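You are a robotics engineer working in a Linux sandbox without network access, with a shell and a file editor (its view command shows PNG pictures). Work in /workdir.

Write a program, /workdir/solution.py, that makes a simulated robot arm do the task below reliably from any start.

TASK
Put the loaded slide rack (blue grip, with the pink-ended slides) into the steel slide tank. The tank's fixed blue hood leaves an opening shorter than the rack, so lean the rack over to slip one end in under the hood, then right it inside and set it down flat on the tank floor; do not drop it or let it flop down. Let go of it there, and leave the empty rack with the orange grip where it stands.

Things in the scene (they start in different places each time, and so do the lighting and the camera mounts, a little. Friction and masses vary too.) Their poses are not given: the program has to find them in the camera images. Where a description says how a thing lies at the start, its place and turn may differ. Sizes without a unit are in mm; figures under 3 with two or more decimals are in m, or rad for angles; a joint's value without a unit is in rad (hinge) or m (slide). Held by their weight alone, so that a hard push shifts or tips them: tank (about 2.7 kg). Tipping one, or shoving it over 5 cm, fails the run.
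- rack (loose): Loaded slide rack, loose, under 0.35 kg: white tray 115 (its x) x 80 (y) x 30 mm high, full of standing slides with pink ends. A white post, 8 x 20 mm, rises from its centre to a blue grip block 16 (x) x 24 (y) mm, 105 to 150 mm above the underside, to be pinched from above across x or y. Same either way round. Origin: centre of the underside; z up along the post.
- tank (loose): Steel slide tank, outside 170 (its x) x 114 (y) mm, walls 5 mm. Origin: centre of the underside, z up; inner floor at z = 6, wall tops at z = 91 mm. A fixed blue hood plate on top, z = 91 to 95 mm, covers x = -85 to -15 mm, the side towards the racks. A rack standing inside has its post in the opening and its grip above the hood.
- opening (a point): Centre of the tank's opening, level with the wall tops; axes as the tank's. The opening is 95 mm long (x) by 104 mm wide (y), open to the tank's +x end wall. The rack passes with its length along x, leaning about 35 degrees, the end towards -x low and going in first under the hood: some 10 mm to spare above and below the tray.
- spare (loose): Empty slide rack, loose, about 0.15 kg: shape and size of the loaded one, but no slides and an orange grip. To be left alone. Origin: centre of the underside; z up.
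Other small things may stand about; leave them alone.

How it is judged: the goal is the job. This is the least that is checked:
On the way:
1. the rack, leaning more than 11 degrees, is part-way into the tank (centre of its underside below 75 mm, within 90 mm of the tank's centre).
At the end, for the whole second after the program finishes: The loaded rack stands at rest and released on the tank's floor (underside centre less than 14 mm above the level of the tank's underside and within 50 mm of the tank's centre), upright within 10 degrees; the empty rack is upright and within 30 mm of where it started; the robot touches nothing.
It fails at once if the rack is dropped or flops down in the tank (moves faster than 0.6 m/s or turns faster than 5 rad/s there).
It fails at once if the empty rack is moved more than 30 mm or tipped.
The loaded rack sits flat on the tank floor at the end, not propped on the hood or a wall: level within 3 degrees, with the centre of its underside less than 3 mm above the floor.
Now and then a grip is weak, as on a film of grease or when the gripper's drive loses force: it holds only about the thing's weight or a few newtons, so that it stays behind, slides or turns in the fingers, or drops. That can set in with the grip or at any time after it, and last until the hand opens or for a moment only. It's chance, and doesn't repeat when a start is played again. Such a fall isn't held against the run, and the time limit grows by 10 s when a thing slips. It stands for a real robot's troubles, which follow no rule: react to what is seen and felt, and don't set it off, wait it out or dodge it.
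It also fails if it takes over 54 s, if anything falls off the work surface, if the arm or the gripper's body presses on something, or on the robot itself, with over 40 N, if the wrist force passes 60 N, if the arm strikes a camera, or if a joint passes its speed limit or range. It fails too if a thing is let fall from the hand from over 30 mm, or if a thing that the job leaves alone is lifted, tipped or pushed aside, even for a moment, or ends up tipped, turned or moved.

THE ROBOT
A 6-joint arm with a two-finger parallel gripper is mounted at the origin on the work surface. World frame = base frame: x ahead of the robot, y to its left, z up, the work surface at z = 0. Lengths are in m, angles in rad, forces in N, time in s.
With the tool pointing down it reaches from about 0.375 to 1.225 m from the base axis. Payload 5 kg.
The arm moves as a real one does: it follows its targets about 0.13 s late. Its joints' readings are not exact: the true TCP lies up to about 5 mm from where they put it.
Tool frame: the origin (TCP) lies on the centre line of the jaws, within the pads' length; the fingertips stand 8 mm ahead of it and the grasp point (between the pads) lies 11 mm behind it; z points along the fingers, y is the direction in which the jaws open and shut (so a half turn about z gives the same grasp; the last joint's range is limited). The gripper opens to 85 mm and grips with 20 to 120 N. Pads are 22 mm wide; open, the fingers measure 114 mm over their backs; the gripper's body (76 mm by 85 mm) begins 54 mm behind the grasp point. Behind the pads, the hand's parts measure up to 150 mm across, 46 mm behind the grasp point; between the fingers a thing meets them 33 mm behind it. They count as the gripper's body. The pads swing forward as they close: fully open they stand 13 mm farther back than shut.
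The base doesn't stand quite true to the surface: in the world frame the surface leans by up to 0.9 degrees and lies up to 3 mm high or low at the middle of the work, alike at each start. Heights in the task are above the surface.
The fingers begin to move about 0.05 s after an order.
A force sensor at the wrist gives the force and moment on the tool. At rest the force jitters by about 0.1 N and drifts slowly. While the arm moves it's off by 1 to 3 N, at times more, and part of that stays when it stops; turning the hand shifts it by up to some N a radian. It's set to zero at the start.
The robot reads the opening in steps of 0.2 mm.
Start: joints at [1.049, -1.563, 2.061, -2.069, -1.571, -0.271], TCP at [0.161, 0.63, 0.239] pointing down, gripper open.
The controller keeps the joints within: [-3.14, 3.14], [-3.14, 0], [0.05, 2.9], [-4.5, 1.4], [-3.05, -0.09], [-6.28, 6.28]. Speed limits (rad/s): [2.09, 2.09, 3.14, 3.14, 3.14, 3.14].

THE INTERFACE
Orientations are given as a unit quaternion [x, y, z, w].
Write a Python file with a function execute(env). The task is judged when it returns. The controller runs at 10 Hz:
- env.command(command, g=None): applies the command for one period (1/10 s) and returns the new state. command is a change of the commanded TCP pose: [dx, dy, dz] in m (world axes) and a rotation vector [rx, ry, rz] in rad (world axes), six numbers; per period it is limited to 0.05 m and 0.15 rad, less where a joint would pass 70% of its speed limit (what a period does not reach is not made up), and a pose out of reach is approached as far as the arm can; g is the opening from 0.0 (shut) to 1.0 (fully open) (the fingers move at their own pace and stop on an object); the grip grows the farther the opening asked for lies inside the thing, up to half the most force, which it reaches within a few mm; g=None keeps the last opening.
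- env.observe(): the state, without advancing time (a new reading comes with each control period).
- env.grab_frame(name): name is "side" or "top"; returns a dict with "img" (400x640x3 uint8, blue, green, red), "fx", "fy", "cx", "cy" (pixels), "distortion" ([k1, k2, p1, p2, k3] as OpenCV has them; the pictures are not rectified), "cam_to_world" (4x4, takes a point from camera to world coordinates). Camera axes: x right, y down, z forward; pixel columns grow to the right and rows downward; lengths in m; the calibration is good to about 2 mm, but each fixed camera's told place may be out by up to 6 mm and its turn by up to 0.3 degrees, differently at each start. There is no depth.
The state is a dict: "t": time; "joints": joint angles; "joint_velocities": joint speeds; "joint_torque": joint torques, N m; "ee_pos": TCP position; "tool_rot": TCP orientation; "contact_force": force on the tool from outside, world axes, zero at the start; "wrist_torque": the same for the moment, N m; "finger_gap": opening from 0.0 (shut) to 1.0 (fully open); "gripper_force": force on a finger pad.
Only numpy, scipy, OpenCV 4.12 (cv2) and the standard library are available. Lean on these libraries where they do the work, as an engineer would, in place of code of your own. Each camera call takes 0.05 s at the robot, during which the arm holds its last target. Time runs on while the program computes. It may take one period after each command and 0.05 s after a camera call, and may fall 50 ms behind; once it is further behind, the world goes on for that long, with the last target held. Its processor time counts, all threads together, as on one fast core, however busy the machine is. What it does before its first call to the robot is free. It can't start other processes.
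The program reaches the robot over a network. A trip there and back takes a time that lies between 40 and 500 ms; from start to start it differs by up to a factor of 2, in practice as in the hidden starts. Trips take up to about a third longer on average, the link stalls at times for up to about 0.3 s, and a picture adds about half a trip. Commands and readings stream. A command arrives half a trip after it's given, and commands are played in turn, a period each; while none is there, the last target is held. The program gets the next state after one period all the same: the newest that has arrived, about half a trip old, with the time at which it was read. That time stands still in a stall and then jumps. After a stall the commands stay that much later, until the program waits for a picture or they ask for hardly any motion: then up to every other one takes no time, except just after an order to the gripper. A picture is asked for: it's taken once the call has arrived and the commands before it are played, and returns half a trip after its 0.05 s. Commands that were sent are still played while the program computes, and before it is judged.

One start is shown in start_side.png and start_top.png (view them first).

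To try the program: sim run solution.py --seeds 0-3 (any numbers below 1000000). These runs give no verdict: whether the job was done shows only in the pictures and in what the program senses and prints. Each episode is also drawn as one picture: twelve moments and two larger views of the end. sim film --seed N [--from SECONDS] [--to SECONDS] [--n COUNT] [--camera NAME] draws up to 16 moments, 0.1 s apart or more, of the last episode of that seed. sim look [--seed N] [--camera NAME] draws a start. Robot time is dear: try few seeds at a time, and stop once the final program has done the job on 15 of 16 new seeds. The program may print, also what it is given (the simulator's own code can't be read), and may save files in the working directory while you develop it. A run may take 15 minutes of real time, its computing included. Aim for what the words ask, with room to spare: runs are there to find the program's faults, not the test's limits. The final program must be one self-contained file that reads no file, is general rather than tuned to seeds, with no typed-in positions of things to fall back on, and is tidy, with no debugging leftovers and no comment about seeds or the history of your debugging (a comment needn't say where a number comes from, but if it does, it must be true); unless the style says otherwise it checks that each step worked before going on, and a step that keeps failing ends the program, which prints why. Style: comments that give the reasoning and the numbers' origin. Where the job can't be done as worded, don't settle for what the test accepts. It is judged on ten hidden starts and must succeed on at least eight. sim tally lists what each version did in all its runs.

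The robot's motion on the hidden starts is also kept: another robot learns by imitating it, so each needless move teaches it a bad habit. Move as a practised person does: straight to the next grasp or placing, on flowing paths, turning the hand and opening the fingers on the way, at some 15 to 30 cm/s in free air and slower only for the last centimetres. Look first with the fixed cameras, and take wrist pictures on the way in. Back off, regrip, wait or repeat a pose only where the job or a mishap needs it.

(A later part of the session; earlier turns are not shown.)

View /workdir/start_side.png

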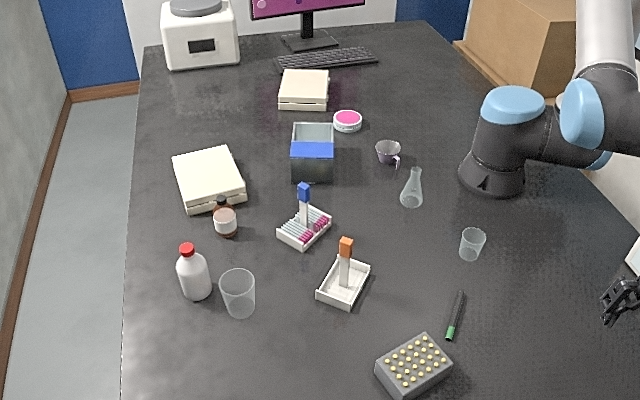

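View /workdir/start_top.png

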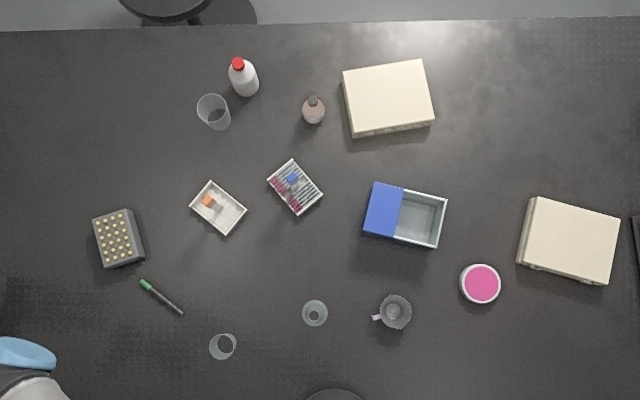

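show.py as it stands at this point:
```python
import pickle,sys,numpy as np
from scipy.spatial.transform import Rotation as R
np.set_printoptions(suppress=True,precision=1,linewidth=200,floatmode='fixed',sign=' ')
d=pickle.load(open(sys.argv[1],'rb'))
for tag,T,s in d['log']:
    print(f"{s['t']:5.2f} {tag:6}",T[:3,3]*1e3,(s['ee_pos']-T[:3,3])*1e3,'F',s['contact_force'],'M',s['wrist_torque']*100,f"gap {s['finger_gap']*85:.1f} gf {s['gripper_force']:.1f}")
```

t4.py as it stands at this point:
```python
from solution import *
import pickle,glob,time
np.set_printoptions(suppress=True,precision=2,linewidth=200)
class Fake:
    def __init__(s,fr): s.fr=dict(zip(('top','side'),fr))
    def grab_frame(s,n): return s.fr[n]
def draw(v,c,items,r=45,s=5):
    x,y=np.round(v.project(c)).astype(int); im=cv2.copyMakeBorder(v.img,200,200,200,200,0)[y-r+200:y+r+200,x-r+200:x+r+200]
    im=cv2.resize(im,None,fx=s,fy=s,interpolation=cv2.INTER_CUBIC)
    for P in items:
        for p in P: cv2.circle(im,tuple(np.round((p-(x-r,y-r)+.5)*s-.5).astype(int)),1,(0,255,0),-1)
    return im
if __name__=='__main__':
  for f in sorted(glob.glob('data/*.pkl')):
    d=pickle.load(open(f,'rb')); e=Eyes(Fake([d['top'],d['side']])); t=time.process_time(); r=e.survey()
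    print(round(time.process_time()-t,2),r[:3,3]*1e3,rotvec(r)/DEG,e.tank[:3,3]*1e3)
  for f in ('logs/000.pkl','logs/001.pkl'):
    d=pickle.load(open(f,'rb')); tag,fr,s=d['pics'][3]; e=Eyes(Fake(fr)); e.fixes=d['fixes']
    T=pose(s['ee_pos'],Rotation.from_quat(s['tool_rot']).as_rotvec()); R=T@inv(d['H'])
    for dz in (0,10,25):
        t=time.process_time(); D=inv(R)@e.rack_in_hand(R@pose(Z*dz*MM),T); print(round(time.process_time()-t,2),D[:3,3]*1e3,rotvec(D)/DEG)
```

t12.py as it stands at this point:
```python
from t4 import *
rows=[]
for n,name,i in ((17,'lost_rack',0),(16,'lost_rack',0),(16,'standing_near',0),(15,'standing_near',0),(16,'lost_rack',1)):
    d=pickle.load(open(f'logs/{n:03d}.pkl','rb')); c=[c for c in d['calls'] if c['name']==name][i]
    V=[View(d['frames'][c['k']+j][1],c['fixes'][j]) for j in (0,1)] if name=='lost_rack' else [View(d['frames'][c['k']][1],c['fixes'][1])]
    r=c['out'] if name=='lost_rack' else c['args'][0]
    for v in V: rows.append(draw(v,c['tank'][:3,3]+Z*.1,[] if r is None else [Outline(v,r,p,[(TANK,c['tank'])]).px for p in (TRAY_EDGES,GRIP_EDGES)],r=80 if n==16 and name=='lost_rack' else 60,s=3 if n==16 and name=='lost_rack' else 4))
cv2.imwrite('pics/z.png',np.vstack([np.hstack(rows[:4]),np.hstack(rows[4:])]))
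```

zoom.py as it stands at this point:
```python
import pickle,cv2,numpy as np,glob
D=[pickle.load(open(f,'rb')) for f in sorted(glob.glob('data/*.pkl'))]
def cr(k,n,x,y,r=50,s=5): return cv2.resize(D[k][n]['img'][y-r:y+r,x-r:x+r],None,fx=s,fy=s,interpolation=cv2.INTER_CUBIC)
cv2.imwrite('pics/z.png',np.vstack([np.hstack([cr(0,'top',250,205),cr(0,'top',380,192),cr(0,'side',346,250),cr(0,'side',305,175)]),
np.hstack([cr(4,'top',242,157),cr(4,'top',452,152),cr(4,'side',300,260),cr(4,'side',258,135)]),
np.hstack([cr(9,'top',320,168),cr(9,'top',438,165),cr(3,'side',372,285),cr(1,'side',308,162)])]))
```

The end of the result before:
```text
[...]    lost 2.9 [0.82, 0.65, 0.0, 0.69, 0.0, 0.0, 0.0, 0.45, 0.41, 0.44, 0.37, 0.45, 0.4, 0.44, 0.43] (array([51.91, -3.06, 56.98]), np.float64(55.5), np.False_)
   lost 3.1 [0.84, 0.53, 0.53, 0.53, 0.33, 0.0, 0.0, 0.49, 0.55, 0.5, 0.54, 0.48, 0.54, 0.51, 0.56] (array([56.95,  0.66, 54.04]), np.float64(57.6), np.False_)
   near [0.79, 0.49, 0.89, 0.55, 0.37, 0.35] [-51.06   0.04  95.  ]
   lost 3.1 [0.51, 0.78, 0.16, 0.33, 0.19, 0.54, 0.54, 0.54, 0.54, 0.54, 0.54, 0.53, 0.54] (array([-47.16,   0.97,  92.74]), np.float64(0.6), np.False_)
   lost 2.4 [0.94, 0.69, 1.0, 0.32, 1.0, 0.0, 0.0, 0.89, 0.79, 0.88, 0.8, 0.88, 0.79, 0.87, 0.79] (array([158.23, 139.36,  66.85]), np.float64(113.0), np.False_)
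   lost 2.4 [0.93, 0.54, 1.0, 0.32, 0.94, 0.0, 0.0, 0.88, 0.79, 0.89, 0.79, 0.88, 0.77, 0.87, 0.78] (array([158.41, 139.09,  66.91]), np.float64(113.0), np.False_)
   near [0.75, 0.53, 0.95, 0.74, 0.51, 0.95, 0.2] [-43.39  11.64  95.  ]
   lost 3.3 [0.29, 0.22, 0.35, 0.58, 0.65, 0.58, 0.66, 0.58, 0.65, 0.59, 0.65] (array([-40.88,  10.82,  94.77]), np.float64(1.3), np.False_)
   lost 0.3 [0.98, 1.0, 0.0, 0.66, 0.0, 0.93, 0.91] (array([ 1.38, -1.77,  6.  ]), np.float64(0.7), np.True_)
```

```bash
cd /workdir; cat solution.py | sed -n '1,100p;395,900p'
```

```text
"""Put the loaded slide rack into the hooded tank.

1. Both fixed cameras find the rack and the tank; the same fit makes the two cameras agree.
2. The grip block is pinched across the rack's x, so the pads bear the lean with their faces and not by friction.
3. Leaning over the opening, the rack is looked at once more. Seeing it with the cameras that saw the tank cancels
   the errors of their mounts and of the arm's joints, which together can exceed the 10 mm to spare.
4. The rack slides in under the hood, is righted, is lowered until the floor is felt, and is let go.
After a mishap the rack is found again, however it lies, and the job goes on from there.

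Poses are 4x4 matrices; lengths are in m and angles in rad unless multiplied by MM or DEG.
"""
import itertools

import cv2
import numpy as np
from numpy.linalg import inv, norm
from scipy.interpolate import PchipInterpolator
from scipy.optimize import least_squares
from scipy.spatial.transform import Rotation

MM = 1e-3
DEG = np.pi / 180
X, Y, Z = np.eye(3)


class Mishap(Exception):
    """A step did not work."""


class Bump(Mishap):
    """The hand or the rack was not where the plan had it."""


# ---------------------------------------------------------------- geometry

def pose(xyz=(0, 0, 0), turn=(0, 0, 0)):
    T = np.eye(4)
    T[:3, :3] = cv2.Rodrigues(np.array(turn, float))[0]
    T[:3, 3] = xyz
    return T


def apply(T, pts):
    return pts @ T[:3, :3].T + T[:3, 3]


def rotvec(T):
    return Rotation.from_matrix(T[:3, :3]).as_rotvec()


def unit(v):
    return v / np.maximum(norm(v, axis=-1, keepdims=True), 1e-12)


def tilt(T):
    return np.arccos(np.clip(T[2, 2], -1, 1))


def nearer_way_round(T, like):
    """T or its half turn about z, whichever is turned less from `like`: rack and hand are the same either way."""
    return min((T, T @ pose(turn=np.pi * Z)), key=lambda A: norm(rotvec(inv(like) @ A)))


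def box(x0, x1, y0, y1, z0, z1):
    return np.array([[x0, y0, z0], [x1, y1, z1]]) * MM


def grid(*axes):
    return np.array(list(itertools.product(*axes)), float)


# Sizes are the task's. The tray's thin end walls and lower side walls are estimated from the pictures.
GRIP = [box(-8, 8, -12, 12, 105, 150)]
POST = [box(-4, 4, -10, 10, 0, 105)]
TRAY = [box(-57.5, -54, -40, 40, 0, 30), box(54, 57.5, -40, 40, 0, 30), box(-57.5, 57.5, -40, 40, 0, 18)]
SLIDES = [box(-54, 54, -38, 38, 0, 30)]
HOOD = [box(-85, -15, -57, 57, 91, 95)]
TANK = HOOD + [box(-85, -80, -57, 57, 0, 91), box(80, 85, -57, 57, 0, 91),
               box(-85, 85, -57, -52, 0, 91), box(-85, 85, 52, 57, 0, 91)]
HAND = [box(-12, 12, -22, 22, -35, 8), box(-16, 16, -62, 62, -100, -45), box(-36, 36, -38, 38, -300, -65)]
TRAY_CORNERS = grid((-57.5, 57.5), (-40, 40), (0, 30)) * MM
TRAY_CENTRE = TRAY_CORNERS.mean(0)
GRIP_CENTRE = GRIP[0].mean(0)
FLOOR = 6 * MM
SEAT = pose((6 * MM, 0, FLOOR))  # in the tank, midway between post at the hood's edge and tray at the end wall

# What is matched in the pictures: boxes, the rest of the same thing, picture channel, and how many pixels the blur
# moves the edge outward (about the median misfit over a dozen starts).
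GRIP_EDGES = (GRIP, [], "blue", 0.1)
TRAY_EDGES = (TRAY, SLIDES + POST + GRIP, "light", 0.25)
HOOD_EDGES = (HOOD, [], "blue", 0.5)
# The tray's top face, measured in pictures averaged over a dozen starts: the lit tops of end walls and slides, and
# the pink band. It pins the tray down where a shaded side blends with what lies behind. The band is modelled on both
# sides, so which way round the rack is need not be known.
TOP_EDGES = ([box(x - 1.75, x + 1.75, -40, 40, 29.9, 30) for x in (-55.75, 55.75)]
             + [box(x - 1.7, x + 1.7, -18, 18, 28.9, 29) for x in (-43, -35, -27, -19, 19, 27, 35, 43)], [], "light", 0)
BAND_EDGES = ([box(*x, *y, 28.9, 29) for x in ((-53, -9), (9, 53)) for y in ((-37, -18), (18, 37))], [], "pink", 0)
BODY_EDGES = [TRAY_EDGES, TOP_EDGES, BAND_EDGES]
STANDING_EDGES = [TRAY_EDGES, TOP_EDGES, GRIP_EDGES]

            hood = hood @ pose(turn=np.pi * Z)
        tank = hood @ pose(-HOOD[0].mean(0) * X)

        # Spreads are about half the task's limits: cameras 6 mm and 0.3 degrees, surface 3 mm and 0.9 degrees.
        spread = np.r_[([3 * MM] * 3 + [0.13 * DEG] * 3) * 2, 2 * MM, 0.45 * DEG, 0.45 * DEG, [0.05, 0.05, 0.05] * 2]
        told = [view.T for view in views]
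        middle = (rack[:3, 3] + tank[:3, 3]) / 2

        def unpack(q):
            q = q * spread
            surface = pose(middle + Z * q[12], (*q[13:15], 0)) @ pose(-middle)
            things = [surface @ T @ pose((x, y, 0), Z * a) for T, (x, y, a) in ((rack, q[15:18]), (tank, q[18:]))]
            return [T @ pose(*p.reshape(2, 3)) for T, p in zip(told, (q[:6], q[6:12]))], things

        def misfits(q):
            cameras, things = unpack(q)
            return [line.misfit(things[k], cameras[i]) for i, k, line in lines]

        q = np.zeros(len(spread))
        cameras, things = unpack(q)
        # The first round is wide, as the cameras still disagree. It takes the blue edges, which have no look-alikes,
        # and the tray in the top picture, where it has been placed already.
        for first, reach in ((True, 8), (False, 2.5), (False, 1.5)):
            lines = [(i, k, Outline(view, things[k], part).match(reach))
                     for i, view in enumerate(views) for k, part in ((0, GRIP_EDGES), (1, HOOD_EDGES))]
            lines += [(i, 0, Outline(view, things[0], TRAY_EDGES).match(min(reach, 2.5)))
                      for i, view in enumerate(views[:1] if first else views)]
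            q = solve(misfits, q, reach)
            cameras, things = unpack(q)
            for view, camera in zip(views, cameras):
                view.T = camera
        for T, part, name in zip(things, (TRAY_EDGES, HOOD_EDGES), ("rack", "tank")):
            if np.mean([support(view, T, [part]) for view in views]) < 0.35:
                raise Mishap(f"the {name}'s outline does not fit the pictures")
        self.fixes = [inv(T) @ camera for T, camera in zip(told, cameras)]
        self.first_views = views
        self.home, self.tank = things
        return self.home

    def rack_in_hand(self, expected, hand):
        """The held rack's pose. The pads fix its x; it may have slid along the post or swung about x."""
        views = self.look()
        screens = [(HAND, hand)]
        swings = np.array([-10, 0, 10]) * DEG
        poses = [expected @ pose(GRIP_CENTRE, X * a) @ pose(-GRIP_CENTRE) for a in swings]
        shifts = grid(range(-16, 7, 2), range(-18, 19, 2), range(-38, 9, 2)) * MM
        # Without clear evidence the rack is taken to be where it usually is: in trials about 6 mm towards its low end
        # and 2 mm down the post. A long slide is unusual but possible, so its cost levels off.
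        odds = ((shifts / MM - (-6, 0, -2)) / (4, 8, 3)) ** 2
        odds[:, 2] = np.where(shifts[:, 2] < 0, np.minimum(odds[:, 2], 6), odds[:, 2])
        rough = search(views, poses, shifts, BODY_EDGES, screens, 100 * odds.sum(1) + 1500 * (swings[:, None] != 0))
        spread = np.r_[[4 * MM] * 3, 2 * DEG, 0.3 * DEG, 0.3 * DEG]
        rack = refine(views, rough, BODY_EDGES, spread, screens, (2.5, 1.5, 1.5))
        if max(support(view, rack, BODY_EDGES, screens) for view in views) < 0.3:
            raise Mishap("the rack is not seen in the hand")
        return rack

    def standing_near(self, place, hand, parts):
        """The rack if it stands near `place`, else None. Only the side camera sees under the hand."""
        return standing([self.view(1)], place, parts, [(HAND, hand), (TANK, self.tank)])

    def follow_tank(self, views):
        """Update the tank's pose, in case it was pushed."""
        near = np.arange(-24, 25, 2) * MM
        turns = [self.tank @ pose(turn=Z * a * DEG) for a in range(-8, 9, 4)]
        rough = search(views, turns, grid(near, near, [0]), [HOOD_EDGES])
        tank = refine(views, rough, [HOOD_EDGES], STANDING)
        if np.mean([support(view, tank, [HOOD_EDGES]) for view in views]) > 0.35:
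            self.tank = tank

    def lost_rack(self, around):
        """The rack, however it lies, within 0.28 m of the point `around`; None if it is not found."""
        views = self.look()
        self.follow_tank(views)
        parts, screens = BODY_EDGES + [GRIP_EDGES], [(TANK, self.tank)]
        # On the tank's floor too little of it shows for the general search, so that place is tried first.
        rack = standing(views, self.tank @ SEAT, STANDING_EDGES, screens)
        if rack is not None:
            return rack
        changes = [Changes(view, first, self.home, self.tank) for view, first in zip(views, self.first_views)]
        near = np.arange(-6, 7, 2) * MM
        best, best_support = None, 0.3
        for rough in likely_racks(changes, around):
            rough = search(views, [rough], grid(near, near, near), parts, screens)
            rack = refine(views, rough, parts, np.r_[[6 * MM] * 3, [5 * DEG] * 3], screens, (4, 2.5, 1.5))
            share = np.mean([support(view, rack, parts, screens) for view in views])
            if share > best_support:
                best, best_support = rack, share
        return best


# ---------------------------------------------------------------- motion

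PERIOD = 0.1
FAST, NEAR, TIGHT, CAREFUL = 0.28, 0.12, 0.07, 0.035  # m/s: in free air, near things, in the tank, close to contact
ACCELERATION = 0.5
TURN_RATE = 1.1  # rad/s, under the controller's 0.15 rad a period
RADIUS = 0.15  # turns count as travel at this radius, the rack's height
STROKE = 85 * MM
OPEN = 48 * MM  # 16 mm either side of the grip block
EMPTY, SHUT = 11 * MM, 27 * MM  # between these the fingers are on the block: 16 mm across x, 24 mm across y
FIRM = 35  # N on a pad; a sound grip reads about 59
BUMP = 15  # N; in free motion the wrist force strays by under half of this


def glide(poses, speeds):
    """One pose per period along a smooth curve through `poses`, from rest to rest, within `speeds` at each of them."""
    frame = pose(turn=rotvec(poses[-1]))
    points = np.array([np.r_[T[:3, 3], RADIUS * rotvec(inv(frame) @ T)] for T in poses])
    knots = np.r_[0, np.cumsum(norm(np.diff(points, axis=0), axis=1) + 1e-6)]
    curve = PchipInterpolator(knots, points)  # never overshoots between the points
    u = np.linspace(0, knots[-1], 300)
    steps = np.diff(curve(u), axis=0)
    lengths = norm(steps, axis=1) + 1e-9
    limit = np.interp(u, knots, speeds)
    limit[1:] = np.minimum(limit[1:], TURN_RATE * RADIUS * lengths / (norm(steps[:, 3:], axis=1) + 1e-12))
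    limit[[0, -1]] = 0
    along = np.r_[0, np.cumsum(lengths)]
    speed = np.sqrt((limit ** 2 + 2 * ACCELERATION * abs(along[:, None] - along)).min(1))
    times = np.r_[0, np.cumsum(2 * lengths / (speed[1:] + speed[:-1]))]
    ticks = np.linspace(0, times[-1], int(times[-1] / PERIOD) + 2)[1:]
    return [pose(p[:3]) @ frame @ pose(turn=p[3:] / RADIUS) for p in curve(np.interp(ticks, times, u))]


class Arm:
    """Keeps the commanded pose, in the cameras' frame, and watches the grip and the wrist force."""

    def __init__(self, env):
        self.env = env
        self.state = env.observe()
        self.offset = np.zeros(3)  # where the cameras see the tool, less where its joints put it
        self.target = self.measured
        self.held = None  # the rack's pose in the tool frame while it is held
        self.source = None  # where the rack last stood upright
        self.weak_readings = 0

    @property
    def measured(self):
        return pose(self.state["ee_pos"] + self.offset, Rotation.from_quat(self.state["tool_rot"]).as_rotvec())

    @property
    def force(self):
        return np.asarray(self.state["contact_force"])

    @property
    def gap(self):
        return self.state["finger_gap"] * STROKE

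    @property
    def squeeze(self):
        return self.state["gripper_force"]

    @property
    def weak(self):
        """The grip has been weak for longer than a passing dip."""
        return self.weak_readings >= 2

    @property
    def rack(self):
        return self.target @ self.held

    def shift_frame(self, shift):
        self.offset = self.offset + shift
        self.target = pose(shift) @ self.target

    def step(self, T=None, opening=None):
        T = self.target if T is None else T
        change = np.r_[T[:3, 3] - self.target[:3, 3], rotvec(T @ inv(self.target))]
        last_time = self.state["t"]
        self.state = self.env.command(change, None if opening is None else opening / STROKE)
        self.target = T
        fresh = self.state["t"] > last_time  # while the link stalls, the same reading comes again
        self.weak_readings = self.weak_readings + fresh if self.gap < SHUT and self.squeeze < FIRM else 0
        if self.held is not None and self.gap < EMPTY:
            self.held = None
            raise Mishap("the rack slipped out of the fingers")

    def move(self, poses, speeds, opening=None, until=lambda: False):
        """Take the held rack, or else the tool, through the poses. False if `until` cut the move short."""
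        load = np.eye(4) if self.held is None else self.held
        before = self.force
        for T in glide([self.target @ load] + poses, speeds[:1] + speeds):
            self.step(T @ inv(load), opening)
            if norm(self.force - before) > BUMP:
                self.step(self.measured)
                raise Bump("the hand or the rack met something")
            if until():
                return False
        return True

    def grip(self):
        for _ in range(20):
            self.step(opening=0)
            if self.gap < EMPTY:
                raise Mishap("the fingers closed on nothing")
            if self.gap < SHUT and self.squeeze > FIRM:
                return
            if self.weak_readings > 3:  # one or two come before the fingers have arrived
                break
        raise Mishap("the fingers got no firm grip")

    def release(self):
        self.held = None
        for _ in range(15):
            self.step(opening=OPEN)
            if self.gap > SHUT and self.squeeze < 1:
                return
        raise Mishap("the fingers do not open")

    def touch_down(self, depth):
        """Lower the rack until it is borne from below, by `depth` at most.

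        The arm is stiff, 17 N/mm as measured against the surface, so the target never leads the reading by over
        2 mm: however late the readings come, the push stays under about 35 N.
        """
        lowest = self.target[2, 3] - depth
        hanging = self.force[2]
        while self.force[2] - hanging < 3.5:
            if self.target[2, 3] < lowest:
                raise Bump("nothing was felt under the rack")
            lead = self.measured[2, 3] - self.target[2, 3]
            self.step(pose(-Z * np.clip(2 * MM - lead, 0, MM)) @ self.target)
        self.step(pose(Z * (self.measured[2, 3] - self.target[2, 3])) @ self.target)


# ---------------------------------------------------------------- the job

# The tool in the rack's frame: pointing down the post, jaws across x. With the TCP at 117 mm the pads cover most of
# the block, whose top stays 11 mm short of the palm.
PINCH = np.array([[0, 1, 0, 0], [1, 0, 0, 0], [0, 0, -1, 117 * MM], [0, 0, 0, 1]], float)
ATTEMPTS = 6
CARRY_HEIGHT = 0.18  # of the tray's underside: 30 mm over the spare rack's grip

# The way in, as the rack's (x mm, z mm, lean in degrees) in the tank's frame. From a search of the x-z section for
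# the most room between rack, hand, hood and end wall; the least is about 10 mm, while the rack is being righted.
# It ends 4 mm over the floor as seen; in trials the floor was felt between 3.5 mm lower and 1.5 mm higher than seen.
HOVER = (64, 150, 37)
WAY_IN = [(64, 130, 37), (64, 106, 37), (58, 92, 37), (44, 81, 37), (30.5, 70.8, 37), (22, 65.3, 32),
          (16.75, 60, 24), (12.75, 55.5, 16), (9.25, 50, 8), (6, 38, 0), (6, 10, 0)]


def in_tank(tank, x, z, lean):
    return tank @ pose((x * MM, 0, z * MM), -Y * lean * DEG)


def dips_in(rack, tank, up_to=85 * MM):
    """Whether a corner of the tray is inside the tank, at an x under `up_to`."""
    x, y, z = apply(inv(tank) @ rack, TRAY_CORNERS).T
    return ((x > -85 * MM) & (x < up_to) & (abs(y) < 57 * MM) & (z < 90 * MM)).any()


def seated(rack, tank):
    """Whether the rack stands on the tank's floor.

    Deep in the tank its lean is seen only to some 4 degrees. But so nearly upright, only the hood's edge could prop
    it, by the post, and that takes x under -11 mm.
    """
    local = inv(tank) @ rack
    x, y, z = local[:3, 3]
    return -9 * MM < x < 30 * MM and abs(y) < 20 * MM and abs(z - FLOOR) < 8 * MM and tilt(local) < 9 * DEG


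def pick(arm, rack, grasp, opening=OPEN):
    """Come in along the fingers' axis, opening and turning the hand on the way, and grip."""
    grasp = nearer_way_round(grasp, arm.target)
    upright = tilt(rack) < 5 * DEG
    way, speeds = [grasp], [TIGHT if upright else CAREFUL]
    off = inv(grasp) @ arm.target
    if norm(off[:2, 3]) > 12 * MM or norm(rotvec(off)) > 15 * DEG:  # unless the hand is lined up already
        above = grasp @ pose(-Z * 0.045)  # fingertips just over the block
        away = (arm.target[:3, 3] - above[:3, 3]) * (1, 1, 0)
        # With the TCP at 0.2 m or more the fingertips pass over the spare rack.
        bend = pose(Z * max(0.04, 0.2 - above[2, 3]) + away * 0.05 / max(norm(away), 0.1)) @ above
        way, speeds = [bend, above] + way, [FAST, NEAR] + speeds
    arm.source = rack if upright else None
    arm.move(way, speeds, opening)
    arm.grip()
    arm.held = inv(grasp) @ rack


def way_over(start, end, facing):
    """Rack poses that lift clear of the neighbours and cross to `end`, turned as `facing` for the last 90 mm."""
    across = (end[:3, 3] - start[:3, 3]) * (1, 1, 0)
    turn = rotvec(facing @ inv(start))
    distance = max(norm(across), 0.2)
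    height = CARRY_HEIGHT + 0.06 * np.sin(tilt(start))  # a leaning tray hangs lower

    def between(share, z, turned):
        return pose((start[:3, 3] + share * across) * (1, 1, 0) + Z * z, turned * turn) @ pose(turn=rotvec(start))

    lift = [between(0, start[2, 3] + 0.09, 0)] if start[2, 3] < 0.07 else []
    way = lift + [between(0.045 / distance, height, 0.2), between(1 - 0.09 / distance, CARRY_HEIGHT + 0.015, 1), end]
    return way, [0.22] * len(lift) + [FAST, FAST, NEAR]


def face_tank(arm, tank):
    """Call that end of the held rack the low one which takes the smaller turn, or which is low already."""
    arm.held = inv(arm.target) @ nearer_way_round(arm.rack, tank)


def on_hood(tank):
    """The hood is flat, free and clear of the clutter: a place to stand the rack for a new grip."""
    return tank @ pose(HOOD[0].mean(0) * X + HOOD[0][1] * Z)


def level_distance(A, B):
    return norm((A - B)[:2, 3])


def refuge(arm, tank):
    """The nearer of the places where the held rack can be put down: where it came from, or the hood."""
    places = [place for place in (arm.source, on_hood(tank)) if place is not None]
    return nearer_way_round(min(places, key=lambda place: level_distance(place, arm.rack)), arm.rack)


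def carry(arm, tank):
    """Bring the rack over the opening; most of the lean comes once it is past the spare rack."""
    way, speeds = way_over(arm.rack, in_tank(tank, *HOVER), in_tank(tank, 0, 0, 20))
    # With a weak grip it stops only where the rack can be put down, not over the spare rack.
    arm.move(way, speeds, until=lambda: arm.weak and level_distance(refuge(arm, tank), arm.rack) < 0.06)


def back_out(arm, tank):
    """Join the way in at its nearest point and follow it back to above the opening."""
    way = [in_tank(tank, *point) for point in [HOVER] + WAY_IN]
    nearest = np.argmin([norm(apply(T, TRAY_CORNERS) - apply(arm.rack, TRAY_CORNERS)) for T in way])
    way = way[nearest::-1]
    if len(way) > 1 and way[0][2, 3] < arm.rack[2, 3]:
        way = way[1:]
    arm.move(way, [CAREFUL] + [TIGHT] * (len(way) - 1))


def sight_rack(arm, eyes):
    """Correct the held rack's pose by a look."""
    arm.step()  # the arm trails its target; after one period it is within 1 mm
    seen = eyes.rack_in_hand(arm.rack, arm.target)
    error = inv(arm.rack) @ seen
    # Along the rack's x and z the error is taken to be the arm's and the cameras', and so not to turn with the hand
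    # as the rack is righted; but what exceeds 5 mm down the post is a slide in the fingers.
    slide = max(0, -error[2, 3] - 5 * MM)
    arm.shift_frame(arm.rack[:3, :3] @ (error[0, 3], 0, error[2, 3] + slide))
    arm.held = inv(arm.target) @ seen
    if slide > 14 * MM or norm(rotvec(error)) > 12 * DEG:
        raise Mishap("the rack has slid or swung too far in the fingers")


def insert(arm, tank):
    """Slide the rack in under the hood, right it and stand it on the floor."""
    squeeze = arm.squeeze
    way = [in_tank(tank, *point) for point in WAY_IN]
    # The squeeze is steady to 0.5 N unless the rack shifts in the fingers.
    if arm.move(way, [0.1] * 2 + [TIGHT] * (len(way) - 3) + [CAREFUL], until=lambda: abs(arm.squeeze - squeeze) > 2):
        arm.touch_down(20 * MM)
        return
    if tilt(inv(tank) @ arm.rack) > 30 * DEG:
        raise Bump("the rack shifted in the fingers on the way in")
    # Its high end is past the wall, so it goes on; but it hangs lower by an unknown amount, so the floor is felt for.
    rest = [T for T in way[:-1] if T[2, 3] < arm.rack[2, 3] - MM]
    if rest:
        arm.move(rest, [CAREFUL] * len(rest))
    arm.touch_down((inv(tank) @ arm.rack)[2, 3] + 15 * MM)


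def draw_back(arm):
    """Draw the open fingers off the block."""
    arm.move([arm.target @ pose(-Z * 0.065)], [0.2])


def put_in_tank(arm, eyes, rack):
    under_hood = dips_in(rack, eyes.tank, up_to=-10 * MM)
    # A rack wedged in the opening leans low over the hood: the fingers open less and take it nearer its top.
    if tilt(rack) > 30 * DEG:
        pick(arm, rack, rack @ pose(Z * 6 * MM) @ PINCH, 40 * MM)
    else:
        pick(arm, rack, rack @ PINCH)
    face_tank(arm, eyes.tank)
    (back_out if under_hood else carry)(arm, eyes.tank)
    for tries_left in (2, 1, 0):
        if arm.weak:
            raise Mishap("the grip is weak")
        sight_rack(arm, eyes)
        try:
            insert(arm, eyes.tank)
            break
        except Bump as bump:
            if not tries_left:
                raise
            print(f"Backing out: {bump}.")
            back_out(arm, eyes.tank)
            eyes.follow_tank(eyes.look())
    arm.release()
    draw_back(arm)
    if eyes.standing_near(eyes.tank @ SEAT, arm.target, [GRIP_EDGES]) is None:
        raise Mishap("the rack is not seen standing in the tank")


# ---------------------------------------------------------------- after a mishap

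def stand_at(arm, place):
    """Set the held rack down at `place` and open. It may have slid in the fingers, so the last 25 mm are felt for."""
    end = pose(Z * 25 * MM) @ place
    if level_distance(end, arm.rack) > 0.06:
        arm.move(*way_over(arm.rack, end, end))
    elif arm.rack[2, 3] > end[2, 3]:
        arm.move([end], [NEAR])
    arm.source = place
    arm.touch_down(50 * MM)
    arm.release()


def stand_up(arm, rack, tank):
    """Take a rack that has fallen over by the side of its grip and stand it on the hood."""
    jaws = rack[:3, np.argmin(abs(rack[2, :2]))]  # the more level of its x and y
    down = unit(-Z + jaws * jaws[2])
    along = unit(down - 0.8 * rack[:3, 2])  # about midway, so the hand leans as much before as after
    # The fingertips reach 8 mm past the TCP and are 22 mm wide: 18 mm keeps them off the surface.
    tcp = apply(rack, GRIP_CENTRE) + along * 9 * MM
    tcp += along * min(0, (tcp[2] - tank[2, 3] - 18 * MM) / -along[2])
    grasp = np.r_[np.c_[np.cross(jaws, along), jaws, along, tcp], [[0, 0, 0, 1]]]
    pick(arm, rack, grasp)
    # Of the ways to stand it, take the one that has the fingers pointing away from the base: the wrist has room.
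    places = [on_hood(tank) @ pose(turn=Z * a * DEG) for a in range(0, 360, 15)]
    outward = unit(tank[:3, 3])
    places = [T for T in places if (T @ inv(arm.held))[:3, 2] @ outward > -0.1]
    stand_at(arm, min(places, key=lambda T: norm(rotvec(T @ inv(rack)))))
    draw_back(arm)


def free_hand(arm, tank):
    """Put the rack down if it is still held, and open the fingers."""
    if arm.held is None:
        arm.release()
        return
    if dips_in(arm.rack, tank):
        back_out(arm, tank)
    stand_at(arm, refuge(arm, tank))


def find_again(arm, eyes):
    """Look for the rack first under the hand, if that is where it last stood, then with the arm out of the way."""
    if arm.source is not None and level_distance(arm.source, arm.target) < 0.08:
        rack = eyes.standing_near(arm.source, arm.target, STANDING_EDGES)
        if rack is not None:
            return rack
    here = arm.target[:3, 3]
    # Swung 30 degrees away from the side camera, the arm hides the spot from neither. At 0.3 m it clears a rack
    # that stands on the hood.
    level = pose((*here[:2], max(here[2], 0.3)), Z * np.arctan2(arm.target[1, 1], arm.target[0, 1]))
    level[:3, :3] = level[:3, :3] @ PINCH[:3, :3]
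    level = nearer_way_round(level, arm.target)
    lift = [pose(Z * (0.28 - here[2])) @ arm.target] if here[2] < 0.26 else []
    arm.move(lift + [pose(turn=-Z * a * DEG) @ level for a in (12, 30)], [FAST] * (len(lift) + 2))
    rack = eyes.lost_rack(here)
    if rack is None:
        arm.move([pose(turn=-Z * 15 * DEG) @ arm.target], [FAST])
        rack = eyes.lost_rack(here)
    return rack


def execute(env):
    arm, eyes = Arm(env), Eyes(env)
    for _ in range(ATTEMPTS):
        try:
            if eyes.tank is None:
                rack = eyes.survey()
            else:
                free_hand(arm, eyes.tank)
                rack = find_again(arm, eyes)
            if rack is not None and tilt(rack) > 55 * DEG:
                stand_up(arm, rack, eyes.tank)
                rack = find_again(arm, eyes)
            if rack is None:
                print("Giving up: the rack cannot be found again.")
                return
            if not seated(rack, eyes.tank):
                put_in_tank(arm, eyes, rack)
            print("The rack stands in the tank.")
            return
        except Mishap as mishap:
            print(f"Mishap: {mishap}.")
    print(f"Giving up: {ATTEMPTS} attempts failed.")
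```

```bash
cd /workdir; python3 show.py logs/012.pkl | grep -B2 -A1 sight | cut -c1-75; python3 - <<'E'
s=open('solution.py').read()
def rep(a,b):
    global s
    assert s.count(a)==1,(s.count(a),a)
    s=s.replace(a,b)
def between(a,b,new):
    global s
    i=s.index(a); j=s.index(b,i); s=s[:i]+new+s[j:]
rep("    def grip(self):",'''    def settle(self):
        """Let the arm catch up with its target. A reading 3.5 mm short is old enough for it to be there by now."""
        for _ in range(12):
            self.step()
            if norm((self.measured - self.target)[:3, 3]) < 3.5 * MM:
                return
        self.target = self.measured  # the controller has cut a command short

    def grip(self):''')
rep("    arm.step()  # the arm trails its target; after one period it is within 1 mm\n","    arm.settle()\n")
between("        while self.force[2] - hanging","# ---------------------------------------------------------------- the job",'''        for _ in range(150):
            lead = self.measured[2, 3] - self.target[2, 3]
            if self.force[2] - hanging > 3.5:  # more than the rack's weight, and well over the sensor's jitter
                self.step(pose(Z * lead) @ self.target)
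                return
            if self.target[2, 3] < lowest:
                break
            self.step(pose(-Z * np.clip(2 * MM - lead, 0, MM)) @ self.target)
        raise Bump("nothing was felt under the rack")


''')
rep('''        arm.move(*way_over(arm.rack, end, end))
    elif arm.rack[2, 3] > end[2, 3]:
''','''        arm.move(*way_over(arm.rack, end, end))
        arm.settle()
    elif arm.rack[2, 3] > end[2, 3] + 0.1:  # come straight down between the neighbours
        arm.move([pose(Z * 0.09) @ end, end], [FAST, NEAR])
    elif arm.rack[2, 3] > end[2, 3]:
''')
rep("# Sizes are the task's. The tray's thin end walls and lower side walls are estimated from the pictures.",
    "# Sizes are the task's. The tray's thin end walls and lower side walls are estimated from the pictures; the hand\n# is rough boxes in the tool frame, there only to tell what it hides.")
rep("[0.05, 0.05, 0.05] * 2]","[0.05] * 6]")
rep("        # Spreads are about half the task's limits: cameras 6 mm and 0.3 degrees, surface 3 mm and 0.9 degrees.\n",
    "        # Spreads are about half the task's limits: cameras 6 mm and 0.3 degrees, surface 3 mm and 0.9 degrees.\n        # The x, y and turn of rack and tank are left nearly free.\n")
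rep("    # Of the ways to stand it, take the one that has the fingers pointing away from the base: the wrist has room.","    # Take the least turn that leaves the fingers not pointing back at the base, where the wrist would lack room.")
open('solution.py','w').write(s)
E
cp solution.py program.py; awk 'length>120' solution.py
rm -f plans/*; touch plans/{a-carry-6,b-carry-12,c-insert-15,d-insert-26}
cat solution.py harness.py drop.py > dev.py;  sim run dev.py --seeds 20-23 | grep -v drawn
```

```text
10.10 carry  [602.4 -50.6 247.4] [  1.3  16.1  23.5] F [ 1.1  1.8 -2.3] M [
10.20 carry  [602.3 -51.7 245.7] [  0.8  10.3  15.0] F [ 1.8  2.3 -3.2] M [
10.29 sight_rack [602.3 -51.7 245.7] [ 0.3  5.4  7.5] F [ 1.3  1.8 -3.1] M 
10.95 insert [603.5 -48.4 240.1] [-1.3 -3.3  5.4] F [ 1.6  1.8 -3.1] M [166
seed 20: ran (23.43 s, 2.32 s of it while the program computed)
  peaks (forces smoothed over 0.04 s; joint_speed as a share of its limit): {'wrist_N': 8.95, 'joint_speed': 0.36}
  printed:
    plan a-carry-6
    Mishap: the grip is weak.
    Mishap: the rack slipped out of the fingers.
    standing_near 6.2 None None ()
    lost_rack 10.2 [-168.8    2.4   -0.3] [-0.5  0.2 96.4] ()
    in hand [-6.4  7.6 -0.9] [-0.  -0.   0.1]
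    standing_near 22.1 [4.8 0.2 6. ] [ 0.   0.  -6.9] ()
    The rack stands in the tank.
    020.pkl min grip 0.0 touch steps 13 ins dF 2.2
seed 21: ran (16.44 s, 0.53 s of it while the program computed)
  peaks (forces smoothed over 0.04 s; joint_speed as a share of its limit): {'wrist_N': 37.38, 'joint_speed': 0.42}
  printed:
    plan c-insert-15
    in hand [-8.8  6.8 -3.4] [ 0.8  0.1 -0.1]
    Backing out: the hand or the rack met something.
    Mishap: the hand or the rack met something.
    Mishap: the hand or the rack met something.
    Mishap: the hand or the rack met something.
    Mishap: the rack slipped out of the fingers.
    lost_rack 15.1 [22.4 -1.5  6. ] [-0.  -0.   0.6] ()
    The rack stands in the tank.
    018.pkl min grip 0.0 touch steps 0 ins dF 25.1
seed 22: ran (23.46 s, 1.93 s of it while the program computed)
  peaks (forces smoothed over 0.04 s; joint_speed as a share of its limit): {'wrist_N': 12.01, 'joint_speed': 0.32}
  printed:
    plan b-carry-12
    Mishap: the grip is weak.
    Mishap: the rack slipped out of the fingers.
    lost_rack 10.5 [-2.349e+02 -1.050e+01  1.000e-01] [ 1.100e+00 -1.000e-01 -1.762e+02] ()
    in hand [-6.7  1.1 -2.1] [ 1.   0.  -0.1]
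    standing_near 22.1 [ 6.4 -0.8  6. ] [-0.  -0.  -3.9] ()
    The rack stands in the tank.
    019.pkl min grip 0.0 touch steps 12 ins dF 1.3
seed 23: ran (25.73 s, 1.46 s of it while the program computed)
  peaks (forces smoothed over 0.04 s; joint_speed as a share of its limit): {'wrist_N': 34.05, 'joint_speed': 0.22}
  printed:
    plan d-insert-26
    Mishap: the grip is weak.
    standing_near 5.0 None None ()
    lost_rack 8.8 [-4.955e+02 -8.360e+01 -1.000e-01] [   0.8   -0.2 -171.6] ()
    in hand [-6.7  0.8 -5.3] [-0.4  0.1 -0.1]
    Mishap: the rack slipped out of the fingers.
    Mishap: the fingers do not open.
    Mishap: the fingers do not open.
    Mishap: the fingers do not open.
    Mishap: the fingers do not open.
    Giving up: 6 attempts failed.
    021.pkl min grip 0.0 touch steps 4 ins dF 1.4
4 run
```

```bash
cd /workdir; f(){ awk '{print substr($0,1,44), substr($0,index($0,"F"))}' | sed 's/M \[.*\] gap/gap/'; }; python3 show.py logs/018.pkl | f | grep -A45 sight | tail -32; echo; python3 show.py logs/021.pkl | f | sed -n '33,52p'; echo;  python3 show.py logs/021.pkl | f | grep -A34 sight | tail -4;  python3 show.py logs/021.pkl | f | grep -A52 sight | tail -18
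cat > t17.py <<'E'
from t4 import *
import solution as S
rows=[]
for n in (20,21):
    d=pickle.load(open(f'logs/{n:03d}.pkl','rb')); c=[c for c in d['calls'] if c['name']=='standing_near'][0]
    v=View(d['frames'][c['k']][1],c['fixes'][1]); r=[c for c in d['calls'] if c['name']=='lost_rack'][0]['out']; sc=[(HAND,c['args'][1])]
    print((inv(c['args'][0])@r)[:3,3]*1e3,rotvec(inv(c['args'][0])@r)/DEG,[(support(v,r,[p],sc),len(Outline(v,r,p,sc))) for p in STANDING_EDGES])
    rows.append(draw(v,r[:3,3]+Z*.08,[Outline(v,r,p,sc).px for p in (TRAY_EDGES,GRIP_EDGES)],r=60,s=5))
cv2.imwrite('pics/z.png',np.hstack(rows))
E
python3 t17.py
```

View /workdir/pics/z.png

```text

 3.71 grip   [ 571.7  333.0  118.1] [-0.1 -0 F [-1.4 -2.5 -0.2] gap 33.6 gf 0.0
 3.81 grip   [ 571.7  333.0  118.1] [-0.0 -0 F [-1.4 -2.5  0.2] gap 18.7 gf 0.0
 3.91 grip   [ 571.7  333.0  118.1] [ 0.1  0 F [-1.6 -2.0  2.0] gap 15.2 gf 58.9
 4.01 carry  [ 571.7  333.0  120.6] [ 0.2  0 F [-1.4 -3.3  0.7] gap 15.2 gf 58.6
 4.11 carry  [ 571.7  333.0  127.7] [-0.3 -0 F [-1.8 -2.4 -2.1] gap 15.7 gf 22.3
 4.21 carry  [ 571.7  333.0  139.6] [ -0.3   F [-1.4 -1.9 -2.4] gap 15.7 gf 16.8
 4.31 touch_down [ 571.7  333.0  138.6] [-0. F [-1.5 -2.5 -0.1] gap 15.7 gf 12.2
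 4.41 touch_down [ 571.7  333.0  137.6] [ 0. F [-1.4 -2.7 -0.3] gap 15.7 gf 12.1
 4.51 touch_down [ 571.7  333.0  136.6] [ 0. F [-1.3 -1.6  1.8] gap 15.7 gf 16.7
 4.61 touch_down [ 571.7  333.0  138.0] [ 0. F [-1.1 -1.5  1.3] gap 15.7 gf 17.2
 4.70 release [ 571.7  333.0  138.0] [-0.0 - F [-1.2 -2.5 -1.5] gap 15.7 gf 16.8
 4.81 release [ 571.7  333.0  138.0] [ 0.0 - F [-1.3 -2.5  0.3] gap 30.1 gf 0.0
 5.11 find_again [ 571.7  333.0  140.4] [ 0. F [-1.6 -2.4 -0.2] gap 48.0 gf 0.0
 5.21 find_again [ 571.7  333.0  147.6] [-0. F [-1.1 -2.4 -1.1] gap 48.0 gf 0.0
 5.31 find_again [ 571.7  333.0  159.6] [ -0 F [-1.4 -2.6 -0.7] gap 48.0 gf 0.0
 5.41 find_again [ 571.7  333.0  176.3] [ -0 F [-1.1 -3.2 -0.7] gap 48.0 gf 0.0
 5.51 find_again [ 571.7  333.0  197.8] [ -0 F [-1.7 -2.1 -1.3] gap 48.0 gf 0.0
 5.61 find_again [ 571.7  333.0  223.9] [  0 F [-1.5 -2.8 -1.7] gap 48.0 gf 0.0
 5.71 find_again [ 571.7  333.0  251.3] [  0 F [-2.3 -1.7 -0.0] gap 48.0 gf 0.0
 5.81 find_again [ 571.7  333.0  278.7] [  0 F [-2.0 -2.4 -0.6] gap 48.0 gf 0.0

[27.44 -1.96 -0.26] [-0.13  0.46  0.93] [(np.float64(0.9324324324324325), 148), (np.float64(0.6621621621621622), 296), (np.float64(0.7857142857142857), 56)]
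[-1.15 -0.57 -0.06] [ -0.84   0.32 179.91] [(np.float64(0.9715909090909091), 176), (np.float64(0.696078431372549), 204), (np.float64(0.2), 30)]
```

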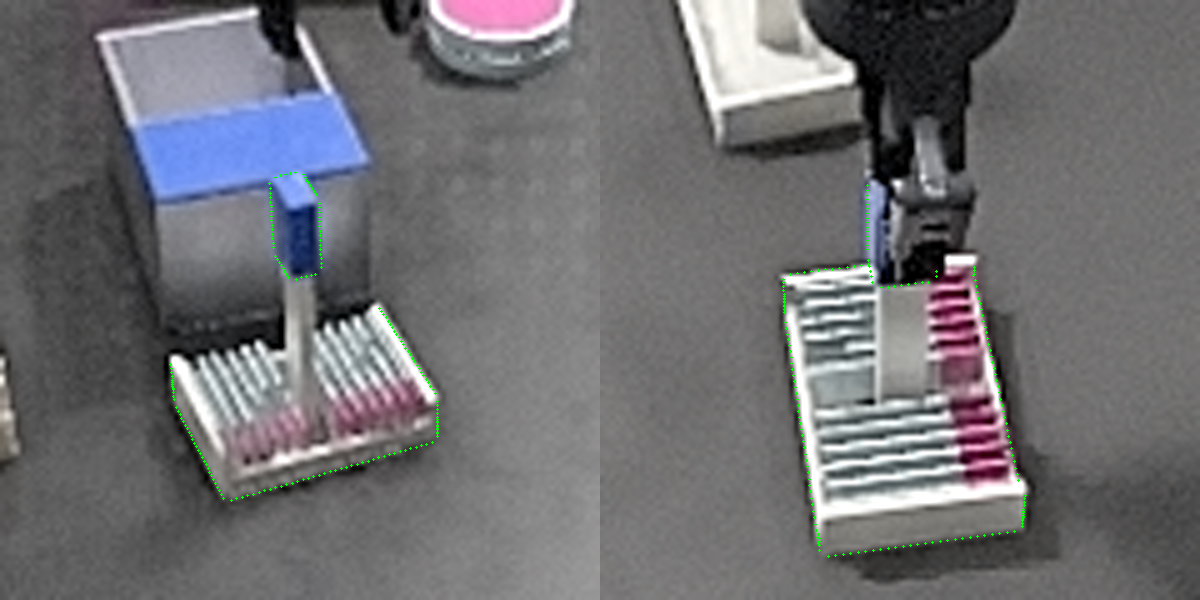

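```bash
cd /workdir; f(){ awk '{print substr($0,1,44), substr($0,index($0,"F"))}' | sed 's/M \[.*\] gap/gap/'; }; python3 show.py logs/018.pkl | f | grep -A45 settle | tail -32; echo; python3 show.py logs/021.pkl | f | grep -A50 settle | tail -26; sim film --seed 23 --from 17.5 --to 21 --n 8
```

```text
 9.28 insert [ 518.8 -160.6  165.4] [-2.2 -5 F [-0.8  0.4 -2.1] gap 15.2 gf 58.4
 9.38 insert [ 518.2 -162.3  166.1] [-1.2 -2 F [-0.8  0.5 -2.2] gap 15.2 gf 58.5
 9.47 insert [ 517.3 -164.8  166.8] [-0.5 -1 F [-0.6  0.1  0.3] gap 25.1 gf 0.0
 9.57 insert [ 517.0 -165.8  167.1] [-0.8 -2 F [-0.6 -0.3  0.2] gap 25.4 gf 0.0
 9.68 insert [ 516.5 -167.2  167.5] [-0.2 -3 F [-5.7 -5.1 22.4] gap 13.9 gf 39.3
 9.78 insert [ 517.9 -165.9  168.2] [-2.0 -5 F [-4.4 -4.0 11.2] gap 12.7 gf 56.9
 9.88 back_out [ 518.1 -164.6  167.5] [-2.2  F [-3.8 -4.7  4.2] gap 12.7 gf 56.9
 9.97 back_out [ 518.4 -162.9  166.6] [-2.1  F [-5.9 -7.7  8.4] gap 12.7 gf 57.3
10.07 back_out [ 518.5 -161.4  165.8] [-1.6  F [-7.0 -8.7 15.6] gap 12.7 gf 57.8
10.18 back_out [ 518.7 -160.2  165.0] [-1.2  F [ -8.4 -11.3  23.5] gap 12.4 gf 58.4
10.28 back_out [ 519.0 -159.4  164.4] [-0.9  F [ -9.1 -11.6  29.7] gap 12.4 gf 59.1
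10.38 back_out [ 519.7 -162.7  167.9] [-1.1  F [ -9.9 -11.3  35.9] gap 12.4 gf 60.1
10.47 back_out [ 519.7 -161.9  167.1] [-1.0  F [-7.6 -7.0 21.6] gap 12.4 gf 59.3
10.57 back_out [ 520.3 -162.2  168.1] [-1.7  F [-4.7 -3.6 13.4] gap 12.4 gf 59.5
10.68 back_out [ 520.1 -161.5  167.2] [-1.3  F [-3.8 -2.8 10.0] gap 12.4 gf 59.1
10.78 back_out [ 519.8 -160.7  166.1] [-0.9  F [-4.3 -3.0 11.7] gap 12.4 gf 59.1
10.88 back_out [ 519.2 -160.6  165.3] [-0.2  F [-5.4 -3.7 19.3] gap 12.4 gf 60.1
10.97 back_out [ 517.8 -162.7  166.1] [ 1.2  F [-5.7 -2.5 27.1] gap 12.4 gf 61.6
11.07 back_out [ 516.6 -166.0  168.5] [ 1.9  F [-1.9  1.4 24.2] gap 12.2 gf 62.6
11.18 back_out [ 515.5 -169.9  171.9] [ 1.5  F [ 1.1  0.9  6.6] gap 11.9 gf 62.2
11.28 back_out [ 514.0 -174.6  175.9] [ 0.9  F [-0.9 -1.1 -2.6] gap 11.9 gf 62.8
11.38 back_out [ 516.5 -167.0  169.5] [-3.0  F [-1.0  0.5 -1.0] gap 11.9 gf 65.0
11.47 back_out [ 515.9 -168.6  170.9] [-2.2  F [-1.1  0.2 -2.1] gap 11.9 gf 62.9
11.57 back_out [ 515.1 -171.2  173.1] [-0.9  F [-0.8  0.4 -2.3] gap 11.9 gf 64.8
11.68 back_out [ 514.3 -173.8  175.2] [-0.4  F [-0.4  0.8 -2.1] gap 11.9 gf 65.1
11.78 back_out [ 513.3 -176.6  177.4] [-0.0  F [-0.3  1.7 -1.2] gap 11.9 gf 64.1
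11.88 back_out [ 512.1 -180.2  179.9] [ 0.3  F [ 0.1  2.5 -1.4] gap 11.9 gf 62.1
11.97 back_out [ 510.7 -184.3  183.1] [ 0.7  F [ 0.1  3.4 -0.8] gap 11.7 gf 62.2
12.07 back_out [ 509.3 -188.4  188.0] [ 0.9  F [-0.8 -0.0  0.1] gap 0.5 gf 0.0
12.18 release [ 509.3 -188.4  188.0] [-0.5 - F [-1.3 -0.3  0.4] gap 0.0 gf 0.0
12.28 release [ 509.3 -188.4  188.0] [-1.2 - F [-1.2 -0.7  0.4] gap 11.9 gf 0.0
12.38 release [ 509.3 -188.4  188.0] [-1.5 - F [-0.9 -0.5  0.0] gap 26.9 gf 0.0

17.99 insert [ 498.0 -159.3  167.7] [  1.1   F [-1.3 -2.4 -1.9] gap 15.2 gf 63.6
18.09 insert [ 496.8 -163.0  165.6] [  1.1   F [-1.5 -2.1 -2.0] gap 15.7 gf 21.6
18.19 insert [ 496.5 -164.0  164.3] [  0.3   F [-1.2 -3.4 -0.1] gap 25.4 gf 0.0
18.29 insert [ 496.0 -165.5  162.2] [  0.1   F [-1.9 -2.8 -0.4] gap 24.9 gf 0.0
18.39 insert [ 495.5 -167.0  160.0] [  0.1   F [-1.9 -2.4  0.2] gap 10.9 gf 0.0
18.49 release [ 495.5 -167.0  160.0] [-0.0 - F [-6.3  3.9 23.9] gap 0.7 gf 12.1
18.59 release [ 495.5 -167.0  160.0] [ 0.8 - F [-0.8 10.3 28.2] gap 14.7 gf 14.1
18.69 release [ 495.5 -167.0  160.0] [ 0.5 - F [-1.1  4.8 16.7] gap 29.6 gf 8.1
18.79 release [ 495.5 -167.0  160.0] [ 0.1 - F [  0.8   7.8  18.3] gap 44.5 gf 9.0
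18.89 release [ 495.5 -167.0  160.0] [-0.0 - F [  1.1   2.3  10.7] gap 48.0 gf 5.3
18.99 release [ 495.5 -167.0  160.0] [-0.0 - F [  0.8   2.5  10.5] gap 48.0 gf 5.3
19.09 release [ 495.5 -167.0  160.0] [-0.0 - F [  0.8   2.4  10.7] gap 48.0 gf 5.3
19.19 release [ 495.5 -167.0  160.0] [-0.0 - F [  0.8   2.5  10.7] gap 48.0 gf 5.3
19.29 release [ 495.5 -167.0  160.0] [-0.0 - F [  0.7   2.5  10.6] gap 48.0 gf 5.3
19.39 release [ 495.5 -167.0  160.0] [-0.0 - F [  0.8   2.6  10.5] gap 48.0 gf 5.3
19.49 release [ 495.5 -167.0  160.0] [ 0.0 - F [  0.8   2.5  10.6] gap 48.0 gf 5.3
19.59 release [ 495.5 -167.0  160.0] [-0.0 - F [  0.7   2.5  10.4] gap 48.0 gf 5.3
19.69 release [ 495.5 -167.0  160.0] [ 0.0 - F [  0.8   2.5  10.5] gap 48.0 gf 5.3
19.79 release [ 495.5 -167.0  160.0] [-0.0 - F [  0.8   2.5  10.5] gap 48.0 gf 5.3
19.89 release [ 495.5 -167.0  160.0] [-0.0 - F [  0.7   2.4  10.6] gap 48.0 gf 5.3
19.99 release [ 495.5 -167.0  160.0] [-0.0 - F [  0.8   2.4  10.7] gap 48.0 gf 5.3
20.09 release [ 495.5 -167.0  160.0] [-0.0 - F [  0.7   2.5  10.5] gap 48.0 gf 5.3
20.19 release [ 495.5 -167.0  160.0] [ 0.0 - F [  0.7   2.4  10.5] gap 48.0 gf 5.3
20.29 release [ 495.5 -167.0  160.0] [ 0.0 - F [  0.7   2.5  10.6] gap 48.0 gf 5.3
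20.39 release [ 495.5 -167.0  160.0] [ 0.0 - F [  0.7   2.5  10.6] gap 48.0 gf 5.3
20.49 release [ 495.5 -167.0  160.0] [-0.0 - F [  0.8   2.3  10.6] gap 48.0 gf 5.3
picture: /workdir/pics/part_0_23.png
```

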